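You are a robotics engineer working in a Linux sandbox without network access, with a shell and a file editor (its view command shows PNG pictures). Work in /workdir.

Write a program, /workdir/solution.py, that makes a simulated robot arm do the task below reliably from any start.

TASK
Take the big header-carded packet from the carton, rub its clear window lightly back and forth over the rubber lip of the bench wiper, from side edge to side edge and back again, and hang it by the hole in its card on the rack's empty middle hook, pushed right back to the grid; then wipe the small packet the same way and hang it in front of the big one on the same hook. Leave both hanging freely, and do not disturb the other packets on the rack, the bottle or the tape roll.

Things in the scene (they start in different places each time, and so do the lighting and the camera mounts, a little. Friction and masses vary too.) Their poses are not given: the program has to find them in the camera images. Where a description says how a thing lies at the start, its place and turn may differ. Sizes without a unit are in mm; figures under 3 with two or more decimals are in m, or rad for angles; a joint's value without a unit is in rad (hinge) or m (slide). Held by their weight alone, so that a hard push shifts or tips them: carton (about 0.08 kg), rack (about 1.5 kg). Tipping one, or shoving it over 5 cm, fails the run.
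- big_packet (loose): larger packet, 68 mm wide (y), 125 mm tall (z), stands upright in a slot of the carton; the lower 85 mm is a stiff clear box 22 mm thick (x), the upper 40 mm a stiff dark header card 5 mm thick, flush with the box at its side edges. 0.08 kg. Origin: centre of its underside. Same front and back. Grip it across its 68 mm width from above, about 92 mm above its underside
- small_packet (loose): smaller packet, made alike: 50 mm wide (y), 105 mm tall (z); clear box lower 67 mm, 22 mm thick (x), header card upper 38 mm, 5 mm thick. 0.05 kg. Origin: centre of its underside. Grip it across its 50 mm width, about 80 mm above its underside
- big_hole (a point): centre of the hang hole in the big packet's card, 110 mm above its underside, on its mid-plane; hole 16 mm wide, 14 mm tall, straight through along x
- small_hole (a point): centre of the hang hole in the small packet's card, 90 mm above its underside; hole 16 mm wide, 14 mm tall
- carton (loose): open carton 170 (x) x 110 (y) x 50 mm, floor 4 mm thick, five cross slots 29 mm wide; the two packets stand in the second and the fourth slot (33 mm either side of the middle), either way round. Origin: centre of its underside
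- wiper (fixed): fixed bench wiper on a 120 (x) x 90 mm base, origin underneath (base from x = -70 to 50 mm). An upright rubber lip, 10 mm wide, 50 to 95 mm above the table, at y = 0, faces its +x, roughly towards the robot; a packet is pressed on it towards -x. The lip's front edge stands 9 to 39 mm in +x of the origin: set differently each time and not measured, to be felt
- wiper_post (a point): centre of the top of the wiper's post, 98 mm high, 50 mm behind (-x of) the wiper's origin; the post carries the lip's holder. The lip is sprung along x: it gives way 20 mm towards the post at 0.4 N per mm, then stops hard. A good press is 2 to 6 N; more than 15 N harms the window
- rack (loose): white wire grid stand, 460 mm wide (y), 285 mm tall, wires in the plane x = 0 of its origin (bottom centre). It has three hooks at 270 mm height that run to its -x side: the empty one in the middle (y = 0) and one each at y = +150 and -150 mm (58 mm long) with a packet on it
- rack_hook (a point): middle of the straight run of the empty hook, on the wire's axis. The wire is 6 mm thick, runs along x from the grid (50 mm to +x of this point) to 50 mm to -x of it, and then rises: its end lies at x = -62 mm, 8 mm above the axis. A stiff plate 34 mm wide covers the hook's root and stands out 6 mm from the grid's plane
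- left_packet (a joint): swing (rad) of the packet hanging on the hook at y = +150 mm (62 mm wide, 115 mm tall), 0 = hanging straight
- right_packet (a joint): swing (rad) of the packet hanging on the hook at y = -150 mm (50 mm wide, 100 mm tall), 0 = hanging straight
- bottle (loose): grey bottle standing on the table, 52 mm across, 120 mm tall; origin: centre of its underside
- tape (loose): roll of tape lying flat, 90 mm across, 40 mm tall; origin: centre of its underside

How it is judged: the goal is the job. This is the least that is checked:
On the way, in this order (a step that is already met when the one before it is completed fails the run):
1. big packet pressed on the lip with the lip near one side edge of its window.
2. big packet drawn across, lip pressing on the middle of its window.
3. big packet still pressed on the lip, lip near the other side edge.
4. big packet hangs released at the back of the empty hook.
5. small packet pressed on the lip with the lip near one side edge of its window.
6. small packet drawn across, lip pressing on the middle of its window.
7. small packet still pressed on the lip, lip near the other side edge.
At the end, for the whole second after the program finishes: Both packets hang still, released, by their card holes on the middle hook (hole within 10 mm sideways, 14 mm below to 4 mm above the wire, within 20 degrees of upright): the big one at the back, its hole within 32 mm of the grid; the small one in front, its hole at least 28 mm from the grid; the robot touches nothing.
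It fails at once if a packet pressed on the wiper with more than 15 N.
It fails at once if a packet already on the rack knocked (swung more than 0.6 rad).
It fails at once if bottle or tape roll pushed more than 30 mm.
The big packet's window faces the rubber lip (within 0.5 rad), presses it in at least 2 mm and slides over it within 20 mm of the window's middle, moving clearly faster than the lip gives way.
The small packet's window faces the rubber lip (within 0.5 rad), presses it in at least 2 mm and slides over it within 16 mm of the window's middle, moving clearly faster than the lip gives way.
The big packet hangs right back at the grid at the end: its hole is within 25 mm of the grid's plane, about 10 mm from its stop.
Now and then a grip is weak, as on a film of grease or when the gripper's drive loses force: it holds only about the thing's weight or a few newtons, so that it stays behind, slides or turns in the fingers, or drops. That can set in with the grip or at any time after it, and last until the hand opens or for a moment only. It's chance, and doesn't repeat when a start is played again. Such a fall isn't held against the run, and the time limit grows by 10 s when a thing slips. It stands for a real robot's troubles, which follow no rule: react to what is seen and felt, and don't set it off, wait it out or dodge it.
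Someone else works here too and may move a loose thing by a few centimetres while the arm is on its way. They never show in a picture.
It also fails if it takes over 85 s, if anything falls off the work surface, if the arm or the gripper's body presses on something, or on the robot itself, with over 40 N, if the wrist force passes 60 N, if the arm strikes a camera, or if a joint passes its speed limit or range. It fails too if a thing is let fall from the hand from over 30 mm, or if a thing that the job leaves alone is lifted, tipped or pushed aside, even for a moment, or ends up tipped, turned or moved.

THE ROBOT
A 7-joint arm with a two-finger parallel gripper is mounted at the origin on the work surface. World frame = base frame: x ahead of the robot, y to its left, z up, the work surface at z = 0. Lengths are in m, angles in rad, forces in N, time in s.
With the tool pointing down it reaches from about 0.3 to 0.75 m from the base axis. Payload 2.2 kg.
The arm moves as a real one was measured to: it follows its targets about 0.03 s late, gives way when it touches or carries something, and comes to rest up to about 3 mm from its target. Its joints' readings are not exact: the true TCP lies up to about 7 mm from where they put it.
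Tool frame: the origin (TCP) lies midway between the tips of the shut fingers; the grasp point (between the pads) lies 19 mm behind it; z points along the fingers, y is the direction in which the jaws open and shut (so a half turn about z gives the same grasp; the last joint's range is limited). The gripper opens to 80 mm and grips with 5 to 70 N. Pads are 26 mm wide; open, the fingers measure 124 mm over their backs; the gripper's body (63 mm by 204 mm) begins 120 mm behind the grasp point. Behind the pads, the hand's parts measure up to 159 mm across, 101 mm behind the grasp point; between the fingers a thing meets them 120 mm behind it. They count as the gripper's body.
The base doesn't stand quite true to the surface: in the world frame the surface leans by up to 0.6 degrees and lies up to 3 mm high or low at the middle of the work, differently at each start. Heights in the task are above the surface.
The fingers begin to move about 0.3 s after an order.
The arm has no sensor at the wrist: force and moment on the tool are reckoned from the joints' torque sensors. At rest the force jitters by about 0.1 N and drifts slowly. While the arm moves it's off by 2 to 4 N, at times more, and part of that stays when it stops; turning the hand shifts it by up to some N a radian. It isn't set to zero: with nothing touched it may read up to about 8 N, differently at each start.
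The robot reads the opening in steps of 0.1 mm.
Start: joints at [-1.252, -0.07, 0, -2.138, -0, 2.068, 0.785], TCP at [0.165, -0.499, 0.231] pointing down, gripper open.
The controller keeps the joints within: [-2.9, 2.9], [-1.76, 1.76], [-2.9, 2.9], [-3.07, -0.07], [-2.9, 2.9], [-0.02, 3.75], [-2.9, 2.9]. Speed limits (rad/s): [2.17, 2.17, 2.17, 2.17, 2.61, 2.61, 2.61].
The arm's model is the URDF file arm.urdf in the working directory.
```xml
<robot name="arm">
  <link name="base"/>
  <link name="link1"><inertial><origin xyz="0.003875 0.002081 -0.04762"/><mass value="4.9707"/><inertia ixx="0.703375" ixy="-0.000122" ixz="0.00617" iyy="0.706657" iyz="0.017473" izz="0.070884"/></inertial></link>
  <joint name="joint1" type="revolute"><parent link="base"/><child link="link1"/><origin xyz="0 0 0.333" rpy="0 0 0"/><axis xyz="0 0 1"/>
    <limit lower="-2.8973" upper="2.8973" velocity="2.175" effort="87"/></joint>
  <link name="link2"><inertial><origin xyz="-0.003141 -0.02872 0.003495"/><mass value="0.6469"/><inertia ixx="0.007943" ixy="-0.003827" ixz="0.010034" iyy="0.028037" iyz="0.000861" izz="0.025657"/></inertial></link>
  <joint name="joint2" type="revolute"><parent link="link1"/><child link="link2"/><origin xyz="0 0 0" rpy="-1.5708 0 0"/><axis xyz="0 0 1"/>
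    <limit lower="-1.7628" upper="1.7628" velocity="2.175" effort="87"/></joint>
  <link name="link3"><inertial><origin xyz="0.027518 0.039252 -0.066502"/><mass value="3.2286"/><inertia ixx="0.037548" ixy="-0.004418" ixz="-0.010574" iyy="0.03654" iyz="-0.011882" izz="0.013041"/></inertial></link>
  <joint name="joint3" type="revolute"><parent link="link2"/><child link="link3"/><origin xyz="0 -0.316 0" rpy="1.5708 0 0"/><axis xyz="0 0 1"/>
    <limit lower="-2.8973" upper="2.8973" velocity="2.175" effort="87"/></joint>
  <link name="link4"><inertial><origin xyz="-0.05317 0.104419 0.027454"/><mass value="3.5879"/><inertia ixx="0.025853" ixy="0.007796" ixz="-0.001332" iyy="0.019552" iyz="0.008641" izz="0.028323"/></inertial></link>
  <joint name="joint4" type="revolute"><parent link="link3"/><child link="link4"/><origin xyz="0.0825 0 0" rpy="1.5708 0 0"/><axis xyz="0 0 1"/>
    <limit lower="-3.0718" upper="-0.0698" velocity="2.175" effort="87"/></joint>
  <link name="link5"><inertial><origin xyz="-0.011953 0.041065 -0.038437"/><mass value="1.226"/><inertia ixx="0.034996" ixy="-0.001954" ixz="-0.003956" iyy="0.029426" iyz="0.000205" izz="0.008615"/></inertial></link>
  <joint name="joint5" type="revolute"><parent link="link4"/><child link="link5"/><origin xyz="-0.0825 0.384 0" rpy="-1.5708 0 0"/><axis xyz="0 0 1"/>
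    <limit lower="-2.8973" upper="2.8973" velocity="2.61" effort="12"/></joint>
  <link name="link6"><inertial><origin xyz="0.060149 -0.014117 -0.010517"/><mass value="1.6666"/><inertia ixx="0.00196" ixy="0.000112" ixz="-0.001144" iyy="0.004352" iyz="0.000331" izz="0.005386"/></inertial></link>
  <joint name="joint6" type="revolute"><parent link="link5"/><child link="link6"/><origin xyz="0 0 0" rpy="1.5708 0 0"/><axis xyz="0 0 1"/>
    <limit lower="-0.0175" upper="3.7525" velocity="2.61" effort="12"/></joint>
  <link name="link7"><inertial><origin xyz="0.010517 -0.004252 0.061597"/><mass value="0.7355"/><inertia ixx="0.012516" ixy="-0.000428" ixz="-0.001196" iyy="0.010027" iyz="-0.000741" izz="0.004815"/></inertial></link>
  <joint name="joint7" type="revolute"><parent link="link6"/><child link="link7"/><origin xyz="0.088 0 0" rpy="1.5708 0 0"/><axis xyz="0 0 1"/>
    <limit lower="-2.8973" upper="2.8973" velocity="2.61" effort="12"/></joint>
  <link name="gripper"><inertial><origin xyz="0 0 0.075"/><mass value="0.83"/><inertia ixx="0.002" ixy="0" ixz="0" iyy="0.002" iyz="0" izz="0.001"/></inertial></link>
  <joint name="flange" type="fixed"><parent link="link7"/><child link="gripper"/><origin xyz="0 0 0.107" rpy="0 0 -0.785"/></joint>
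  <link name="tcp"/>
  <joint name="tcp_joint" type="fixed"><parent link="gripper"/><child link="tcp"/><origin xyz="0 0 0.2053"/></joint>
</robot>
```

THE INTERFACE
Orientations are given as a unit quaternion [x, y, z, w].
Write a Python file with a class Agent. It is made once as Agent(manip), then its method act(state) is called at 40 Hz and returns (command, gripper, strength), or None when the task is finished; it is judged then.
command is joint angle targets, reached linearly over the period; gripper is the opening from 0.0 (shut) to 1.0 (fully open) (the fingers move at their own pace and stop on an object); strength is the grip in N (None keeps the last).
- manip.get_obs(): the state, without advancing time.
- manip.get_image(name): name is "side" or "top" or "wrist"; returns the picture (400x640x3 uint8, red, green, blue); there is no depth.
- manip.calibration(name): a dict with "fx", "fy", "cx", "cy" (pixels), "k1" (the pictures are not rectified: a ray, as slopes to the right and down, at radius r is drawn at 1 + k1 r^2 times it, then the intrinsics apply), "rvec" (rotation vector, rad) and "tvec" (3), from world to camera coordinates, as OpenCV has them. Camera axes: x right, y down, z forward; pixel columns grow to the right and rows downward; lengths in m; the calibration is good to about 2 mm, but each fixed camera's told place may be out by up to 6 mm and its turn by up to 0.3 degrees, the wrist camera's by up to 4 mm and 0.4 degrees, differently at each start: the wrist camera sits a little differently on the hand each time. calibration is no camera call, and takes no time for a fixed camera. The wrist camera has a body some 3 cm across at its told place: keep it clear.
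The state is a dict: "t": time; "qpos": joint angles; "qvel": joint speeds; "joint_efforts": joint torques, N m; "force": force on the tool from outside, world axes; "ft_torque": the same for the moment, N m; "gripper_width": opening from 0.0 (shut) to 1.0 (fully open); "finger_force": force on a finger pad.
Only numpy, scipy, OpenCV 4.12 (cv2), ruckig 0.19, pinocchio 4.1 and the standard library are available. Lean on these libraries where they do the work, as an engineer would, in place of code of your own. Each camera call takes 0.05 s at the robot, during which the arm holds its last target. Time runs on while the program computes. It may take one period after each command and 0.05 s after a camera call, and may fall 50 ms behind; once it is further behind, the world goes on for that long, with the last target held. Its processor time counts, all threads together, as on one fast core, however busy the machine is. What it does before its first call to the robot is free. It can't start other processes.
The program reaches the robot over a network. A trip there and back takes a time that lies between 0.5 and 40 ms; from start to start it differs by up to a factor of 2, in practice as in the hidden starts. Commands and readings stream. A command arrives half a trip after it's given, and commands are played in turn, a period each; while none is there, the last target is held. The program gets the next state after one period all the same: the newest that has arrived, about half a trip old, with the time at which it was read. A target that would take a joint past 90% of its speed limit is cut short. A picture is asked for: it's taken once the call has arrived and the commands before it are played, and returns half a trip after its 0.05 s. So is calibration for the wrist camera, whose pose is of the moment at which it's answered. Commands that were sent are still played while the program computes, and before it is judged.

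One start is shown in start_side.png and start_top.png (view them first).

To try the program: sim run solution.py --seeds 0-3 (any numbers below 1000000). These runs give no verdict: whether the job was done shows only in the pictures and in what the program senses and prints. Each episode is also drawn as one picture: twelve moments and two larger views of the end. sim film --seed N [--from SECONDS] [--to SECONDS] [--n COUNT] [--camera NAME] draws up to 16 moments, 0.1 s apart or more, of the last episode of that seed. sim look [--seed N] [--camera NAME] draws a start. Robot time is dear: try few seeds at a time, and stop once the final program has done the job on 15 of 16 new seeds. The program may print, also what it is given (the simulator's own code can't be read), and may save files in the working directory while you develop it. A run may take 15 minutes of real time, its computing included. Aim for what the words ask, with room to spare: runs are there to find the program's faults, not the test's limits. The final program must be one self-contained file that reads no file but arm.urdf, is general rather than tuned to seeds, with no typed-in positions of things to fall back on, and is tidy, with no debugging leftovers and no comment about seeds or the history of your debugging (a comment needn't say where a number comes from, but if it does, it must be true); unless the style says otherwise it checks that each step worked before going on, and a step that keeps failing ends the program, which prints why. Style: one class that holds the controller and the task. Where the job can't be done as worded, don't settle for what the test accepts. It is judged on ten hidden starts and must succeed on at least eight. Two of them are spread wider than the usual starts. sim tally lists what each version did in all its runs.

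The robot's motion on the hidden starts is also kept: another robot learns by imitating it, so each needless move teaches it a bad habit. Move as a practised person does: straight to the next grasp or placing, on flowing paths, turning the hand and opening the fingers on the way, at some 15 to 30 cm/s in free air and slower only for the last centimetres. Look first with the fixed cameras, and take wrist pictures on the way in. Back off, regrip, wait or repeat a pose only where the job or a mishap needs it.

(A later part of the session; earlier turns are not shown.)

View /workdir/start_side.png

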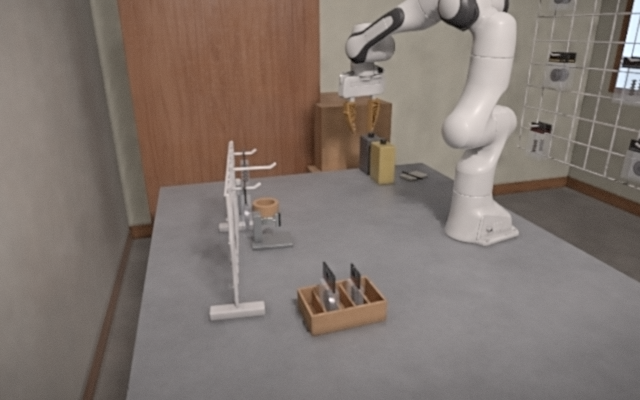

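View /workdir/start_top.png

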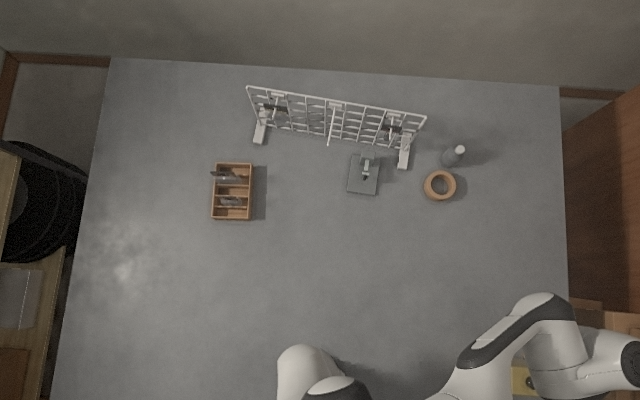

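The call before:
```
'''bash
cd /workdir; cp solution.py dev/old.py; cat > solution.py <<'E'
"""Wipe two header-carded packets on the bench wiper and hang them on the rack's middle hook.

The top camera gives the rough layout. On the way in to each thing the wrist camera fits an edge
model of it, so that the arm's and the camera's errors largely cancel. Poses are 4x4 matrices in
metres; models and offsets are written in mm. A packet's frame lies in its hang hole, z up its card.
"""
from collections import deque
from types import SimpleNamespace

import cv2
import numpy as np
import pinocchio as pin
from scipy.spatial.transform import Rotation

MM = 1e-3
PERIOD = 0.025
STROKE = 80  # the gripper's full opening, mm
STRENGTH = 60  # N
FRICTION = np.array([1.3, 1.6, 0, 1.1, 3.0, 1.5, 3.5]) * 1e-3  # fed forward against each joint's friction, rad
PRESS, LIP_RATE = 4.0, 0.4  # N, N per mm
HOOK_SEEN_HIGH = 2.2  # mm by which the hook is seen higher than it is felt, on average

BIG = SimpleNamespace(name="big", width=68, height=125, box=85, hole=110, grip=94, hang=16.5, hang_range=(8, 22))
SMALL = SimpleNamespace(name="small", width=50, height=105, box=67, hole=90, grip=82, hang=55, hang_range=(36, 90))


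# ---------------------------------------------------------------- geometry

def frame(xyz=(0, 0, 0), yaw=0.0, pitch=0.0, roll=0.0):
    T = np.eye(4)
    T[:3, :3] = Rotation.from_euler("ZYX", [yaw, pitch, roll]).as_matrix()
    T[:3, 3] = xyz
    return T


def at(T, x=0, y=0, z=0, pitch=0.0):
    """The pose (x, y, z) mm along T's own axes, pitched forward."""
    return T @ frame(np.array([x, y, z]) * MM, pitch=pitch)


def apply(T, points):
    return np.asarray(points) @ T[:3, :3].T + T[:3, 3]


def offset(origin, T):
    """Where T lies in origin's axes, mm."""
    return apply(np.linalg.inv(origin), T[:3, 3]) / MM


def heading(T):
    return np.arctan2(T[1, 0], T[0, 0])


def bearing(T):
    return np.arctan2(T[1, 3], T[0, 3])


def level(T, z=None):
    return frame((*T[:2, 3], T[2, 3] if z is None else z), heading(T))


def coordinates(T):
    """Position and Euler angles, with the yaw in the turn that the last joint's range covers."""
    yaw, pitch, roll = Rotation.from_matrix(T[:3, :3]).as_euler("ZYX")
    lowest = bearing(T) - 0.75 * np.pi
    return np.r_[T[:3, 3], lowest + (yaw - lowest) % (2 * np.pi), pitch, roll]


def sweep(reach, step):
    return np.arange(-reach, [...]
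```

View /workdir/pics/z.png

```text
40 run
0 [0.6  0.56 0.76 0.74 0.13] [ 635. -135.] [ 435. -276.] -0.21 [-226.  124.] [-2.13  0.57  0.57]
1 [0.79 0.64 0.65 0.76 0.11] [683. -42.] [ 475. -372.] 0.19 [-176.  119.] [-1.81  1.06  0.33]
2 [0.82 0.57 0.7  0.86 0.11] [691.   2.] [524. 346.] 0.03 [-140. -108.] [-1.03 -2.19 -0.85]
3 [0.74 0.66 0.63 1.   0.11] [669.  18.] [460. 253.] -0.38 [-138. -142.] [ 0.57 -0.16 -0.37]
4 [0.77 0.48 0.63 0.88 0.11] [643.  -2.] [ 442. -368.] -0.45 [-211.  155.] [3.58 1.13 1.74]
5 [0.8  0.7  0.73 0.86 0.11] [677. 105.] [ 482. -187.] 0.37 [-139.  -91.] [-0.12 -1.16  0.32]
6 [0.83 0.6  0.7  0.88 0.11] [714. -47.] [ 510. -361.] -0.14 [-149.  120.] [0.84 0.78 3.36]
7 [0.79 0.56 0.64 0.95 0.1 ] [647.  73.] [447. 338.] 0.06 [-199.  -39.] [ 0.04  1.7  -2.1 ]
8 [0.75 0.59 0.58 0.74 0.11] [ 673. -134.] [366. 390.] 0.61 [-222.  206.] [ 0.53  1.65 -0.63]
9 [0.79 0.54 0.64 0.88 0.1 ] [682.   9.] [421. 163.] -0.26 [-266.  -96.] [-0.4  -0.85  0.36]
10 [0.77 0.48 0.6  0.86 0.1 ] [596.  42.] [365. 364.] 0.01 [-160.  -87.] [-2.79  1.91  1.86]
11 [0.81 0.66 0.64 0.93 0.1 ] [630. -50.] [414. 229.] 0.01 [-206.   60.] [-1.39 -2.16  1.11]
12 [0.79 0.55 0.69 0.93 0.11] [629.  63.] [530. 416.] 0.16 [-133.  -32.] [-1.19  0.61  0.06]
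13 [0.72 0.58 0.77 0.86 0.1 ] [613. 134.] [346. 381.] -0.05 [-163.   -4.] [ 2.03 -0.27 -1.18]
14 [0.75 0.62 0.72 0.93 0.11] [648. -26.] [ 421. -347.] -0.31 [-203.   45.] [ 0.7  -3.94 -0.58]
15 [0.68 0.57 0.59 0.79 0.1 ] [703.  31.] [ 484. -238.] -0.4 [-125.  -23.] [ 0.58  2.15 -1.34]
16 [0.84 0.52 0.74 0.95 0.1 ] [695.  88.] [ 524. -370.] -0.06 [-190. -147.] [-1.44  2.21  0.67]
17 [0.72 0.66 0.82 0.76 0.11] [687. -40.] [ 469. -178.] 0.31 [-133.  112.] [ 2.08 -0.31  3.93]
18 [0.73 0.63 0.65 0.88 0.1 ] [ 647. -117.] [ 439. -263.] -0.12 [-196.  134.] [-1.25  0.93  0.08]
19 [0.79 0.57 0.65 0.93 0.1 ] [664.  59.] [507. 170.] 0.12 [-126. -102.] [-1.57 -0.16 -0.32]
20 [0.68 0.59 0.71 0.67 0.11] [684. -52.] [ 455. -204.] 0.09 [-246.    8.] [ 1.21  0.31 -1.93]
21 [0.83 0.49 0.76 0.9  0.11] [708.  -2.] [ 446. -368.] 0.32 [-143.  -55.] [0.4  1.54 1.32]
22 [0.77 0.57 0.69 0.79 0.1 ] [681. -10.] [ 364. -340.] -0.25 [-135.  105.] [-1.73 -0.32  0.82]
23 [0.81 0.7  0.8  0.83 0.1 ] [656. 141.] [472. 313.] 0.11 [-122.  -79.] [0.52 3.18 1.11]
24 [0.76 0.66 0.7  0.71 0.11] [599. 153.] [447. 201.] -0.06 [-155. -129.] [ 2.28  3.97 -0.22]
25 [0.6  0.65 0.73 0.93 0.11] [705.  10.] [ 543. -381.] -0.03 [-165.  104.] [-1.71 -0.08 -0.15]
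26 [0.81 0.61 0.84 0.79 0.1 ] [718.  52.] [ 384. -393.] 0.0 [-136.   58.] [-2.04 -0.63  2.88]
27 [0.73 0.65 0.66 0.76 0.11] [598. -83.] [ 418. -429.] -0.02 [-125.  127.] [-0.85  1.33  1.15]
28 [0.84 0.6  0.55 0.95 0.11] [707. -27.] [ 514. -279.] -0.07 [-201.   78.] [3.65 0.96 1.32]
29 [0.79 0.61 0.7  0.81 0.11] [647. -12.] [ 427. -194.] -0.1 [-259.  115.] [0.84 1.96 0.41]
30 [0.7  0.6  0.77 0.74 0.11] [ 666. -101.] [ 443. -379.] -0.17 [-165.  113.] [-0.87 -0.15  2.87]
31 [0.82 0.53 0.76 0.93 0.1 ] [681.  19.] [ 499. -356.] -0.2 [-167.  -80.] [ 2.63 -0.35  4.01]
32 [0.75 0.68 0.7  0.93 0.11] [663.  64.] [453. 317.] -0.01 [-188.   46.] [ 1.99 -0.02  4.71]
33 [0.81 0.66 0.66 0.88 0.1 ] [700.  68.] [477. 429.] 0.22 [-185.  -42.] [ 4.23 -2.03  1.17]
34 [0.72 0.61 0.58 0.9  0.11] [628.  99.] [446. 291.] 0.21 [-123.  -54.] [ 1.1  -1.39  1.91]
35 [0.84 0.57 0.75 0.81 0.1 ] [707. -33.] [401. 330.] -0.27 [-176.   77.] [-3.67  1.46 -0.45]
36 [0.73 0.56 0.68 0.86 0.1 ] [ 649. -142.] [438. 199.] -0.22 [-163.  131.] [ 1.57 -1.59  0.93]
37 [0.84 0.6  0.73 0.88 0.1 ] [708.  41.] [ 581. -315.] -0.12 [-156.   15.] [2.55 2.13 0.21]
38 [0.81 0.54 0.7  0.98 0.1 ] [591.  19.] [ 451. -319.] -0.39 [-140.   46.] [-0.62  0.21  3.65]
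39 [0.78 0.75 0.78 0.86 0.1 ] [714.   5.] [569. 328.] -0.19 [-145.  128.] [-0.46 -0.75  0.38]
40 [0.74 0.61 0.81 0.6  0.1 ] [657.  85.] [410. 231.] 0.17 [-250. -161.] [-1.38  0.79  1.14]
41 [0.79 0.61 0.61 0.71 0.1 ] [681. -61.] [495. 384.] 0.29 [-254.  412.] [ 1.1   1.34 -0.58]
42 [0.76 0.52 0.75 0.95 0.11] [613.   1.] [391. 370.] 0.41 [-220. -106.] [ 0.1  -1.16  0.58]
43 [0.78 0.62 0.75 0.83 0.11] [664. -14.] [548. 365.] 0.15 [-114.  -10.] [-0.1  -0.99  1.13]
44 [0.8  0.48 0.68 0.83 0.11] [699.  18.] [569. 338.] 0.28 [-132. -107.] [ 3.64  2.57 -0.02]
45 [0.68 0.59 0.63 0.79 0.11] [ 595. -125.] [346. 291.] 0.14 [-134.  123.] [-0.37 -1.41 -0.09]
46 [0.67 0.64 0.7  0.76 0.11] [ 708. -107.] [415. 259.] 0.1 [-107.   58.] [-1.19  3.48  0.83]
47 [0.77 0.43 0.54 0.93 0.11] [666.  32.] [517. 142.] -0.07 [-136.  -81.] [ 1.91 -0.89  1.39]
48 [0.75 0.67 0.79 0.79 0.11] [718.  22.] [ 474. -292.] 0.11 [-216.  -53.] [ 0.76  1.22 -0.57]
49 [0.55 0.67 0.7  0.95 0.11] [711. -38.] [ 433. -202.] 0.09 [-229.   69.] [ 3.29 -2.66  1.29]
50 [0.72 0.57 0.57 0.79 0.11] [664.  75.] [ 479. -392.] 0.05 [-177. -115.] [ 3.05 -0.61  0.47]
51 [0.74 0.51 0.66 0.62 0.1 ] [638.  35.] [ 419. -306.] -0.15 [-146.  -72.] [ 0.51 -0.5   1.21]
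52 [0.79 0.53 0.68 0.93 0.11] [717.  91.] [511. 230.] 0.26 [-141.  -48.] [ 1.64 -2.84  1.55]
53 [0.82 0.71 0.82 0.88 0.1 ] [676.  56.] [524. 182.] -0.47 [-155.  -46.] [4.21 1.12 2.1 ]
54 [0.8  0.68 0.72 0.9  0.1 ] [689. 112.] [507. 224.] -0.39 [-184.  -89.] [ 2.13 -5.2   0.71]
55 [0.84 0.6  0.73 0.88 0.1 ] [721. -73.] [ 405. -288.] -0.28 [-255.  182.] [-1.09 -0.84 -0.73]
2  [-0.2  -0.9 1.24] [-0.7  -3.8 1.14] [-0.5  -0.8 1.36] [-0.5  -0.7 1.49] [-0.5  -0.9 1.36] [-0.5  -0.7 1.63] hook -16.8 1.66 hook -54.7 1.55 [ 0.66 -0.  ] [-0.    0.52] 0.01
3  [-0.0  -1.0 1.33] [ 0.1  -0.9 1.38] [ 0.1  -0.7 1.53] [-0.6  -3.8 1.19] [-0.5  -1.7 1.29] [-0.3  -1.5 1.28] hook -16.8 1.09 hook -54.5 0.94 [0.66 0.  ] [-0.    0.53] 0.01
4  [-0.0   1.0 1.38] [-0.1  -0.8 0.89] [-0.1  -0.9 0.81] [-0.3  11.0 1.50] [-0.1  10.8 0.88] [-0.2  10.9 0.84] hook -16.8 0.91 hook -51.4 1.02 [0.73 0.02] [-0.    0.46] 0.012
5  [-0.2   0.3 2.26] [-0.2   0.5 2.69] [-0.2   0.5 2.55] [-0.3  -0.3 2.35] [-0.3  -0.2 2.60] [-0.3  -0.3 2.57] hook -17.1 2.32 hook -55.1 2.38 [-0.   0.8] [0.56 0.  ] 0.011
6  [ 0.1   0.3 2.04] [ 0.1   0.5 2.21] [ 0.3   0.2 1.74] [-0.2   0.0 2.04] [ 0.1   0.0 0.84] [-0.1  -0.0 0.86] hook -17.7 1.25 hook -56.6 1.68 [-0.07  1.25] [ 0.92 -0.  ] 0.011
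7  [ 0.6  -1.1 1.12] [ 1.2   0.1 0.51] [ 2.9  -1.9 0.55] [ 0.3  -1.3 1.23] [ 0.8   1.2 1.58] [ 0.6   0.2 1.71] hook -14.9 1.23 hook -54.6 1.28 [ 0.75 -0.  ] [-0.    0.91] 0.01
8  [ 0.8   0.8 2.73] [ 0.6  -0.7 1.71] [ 0.6  -0.7 1.53] [-0.1  -0.3 2.62] [-0.5  -2.4 1.66] [-0.2  -1.4 1.46] hook -16.5 1.16 hook -55.2 0.72 [0.03 0.56] [0.5 0. ] 0.01
9  [-1.0   0.7 1.51] [-1.1  -0.2 1.85] [-1.1  -0.1 1.59] [-0.8   0.5 1.74] [-0.9   0.2 1.85] [-0.9   0.5 1.76] hook -18.6 1.39 hook -55.7 1.59 [ 0.2  -0.09] [-0.   0.1] 0.01
10  [-0.3  -0.6 1.22] [-0.2   0.3 2.30] [-0.1   0.2 2.08] [-0.4  -1.1 1.19] [-0.3  -0.1 2.36] [-0.2  -0.5 1.99] hook -18.2 1.75 hook -56.0 1.67 [0.7 0. ] [-0.    0.43] 0.011
11  [ 0.7  -0.2 1.55] [ 0.8  -0.0 1.77] [ 0.7  -0.1 1.76] [-0.4  -2.1 1.42] [-0.1  -3.5 0.65] [ 0.1  -2.5 0.67] hook -16.7 1.50 hook -55.3 1.29 [-0.06  1.04] [0.65 0.  ] 0.01
12  [ 0.8  -0.5 1.59] [ 0.9  -0.7 1.57] [ 0.9  -0.8 1.38] [-0.3  -3.3 1.43] [ 0.2  -3.7 1.10] [ 0.2  -3.7 1.05] hook -16.3 0.87 hook -55.0 0.64 [-0.14  0.17] [0.59 0.  ] 0.01
13  [-0.6  -2.1 0.45] [-0.3  -1.3 0.49] [-0.3  -0.9 0.47] [-0.0  -4.0 0.44] [ 0.0  -3.8 0.46] [-0.6   1.0 0.61] hook -17.9 0.52 hook -55.2 0.45 [-0.   0.6] [ 0.45 -0.  ] 0.01
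14  [ 0.1  -1.9 1.11] [ 0.1  -2.5 1.14] [ 0.2  -2.0 1.13] [-1.2  -3.6 1.17] [-1.0  -3.4 1.19] [-1.0  -4.9 1.27] hook -17.2 1.03 hook -56.1 0.67 [-0.    0.34] [ 0.52 -0.  ] 0.01
15  [ 0.9  -0.4 0.97] [ 1.0  -0.9 0.89] [ 1.2  -0.6 0.90] [ 0.9  -1.3 0.87] [ 0.6  -2.2 0.91] [ 0.7  -2.1 0.91] hook -16.2 0.67 hook -54.1 0.48 [ 0.46 -0.06] [-0.   0.4] 0.01
16  [ 0.8   1.5 1.50] [ 0.8   1.3 1.38] [ 0.9   1.9 1.45] [ 1.0   0.8 1.64] [ 0.8   0.0 1.31] [ 1.0   1.1 1.67] hook -16.8 1.53 hook -54.4 1.43 [ 0.46 -0.  ] [-0.    0.35] 0.011
17  [ 0.4  -0.1 2.57] [ 0.4  -0.2 2.80] [ 0.4  -0.2 2.67] [-0.6  -1.4 2.96] [-0.6  -1.5 2.73] [-0.6  -1.6 2.63] hook -16.5 2.51 hook -55.6 2.34 [-0.01  0.82] [ 0.3 -0. ] 0.01
```

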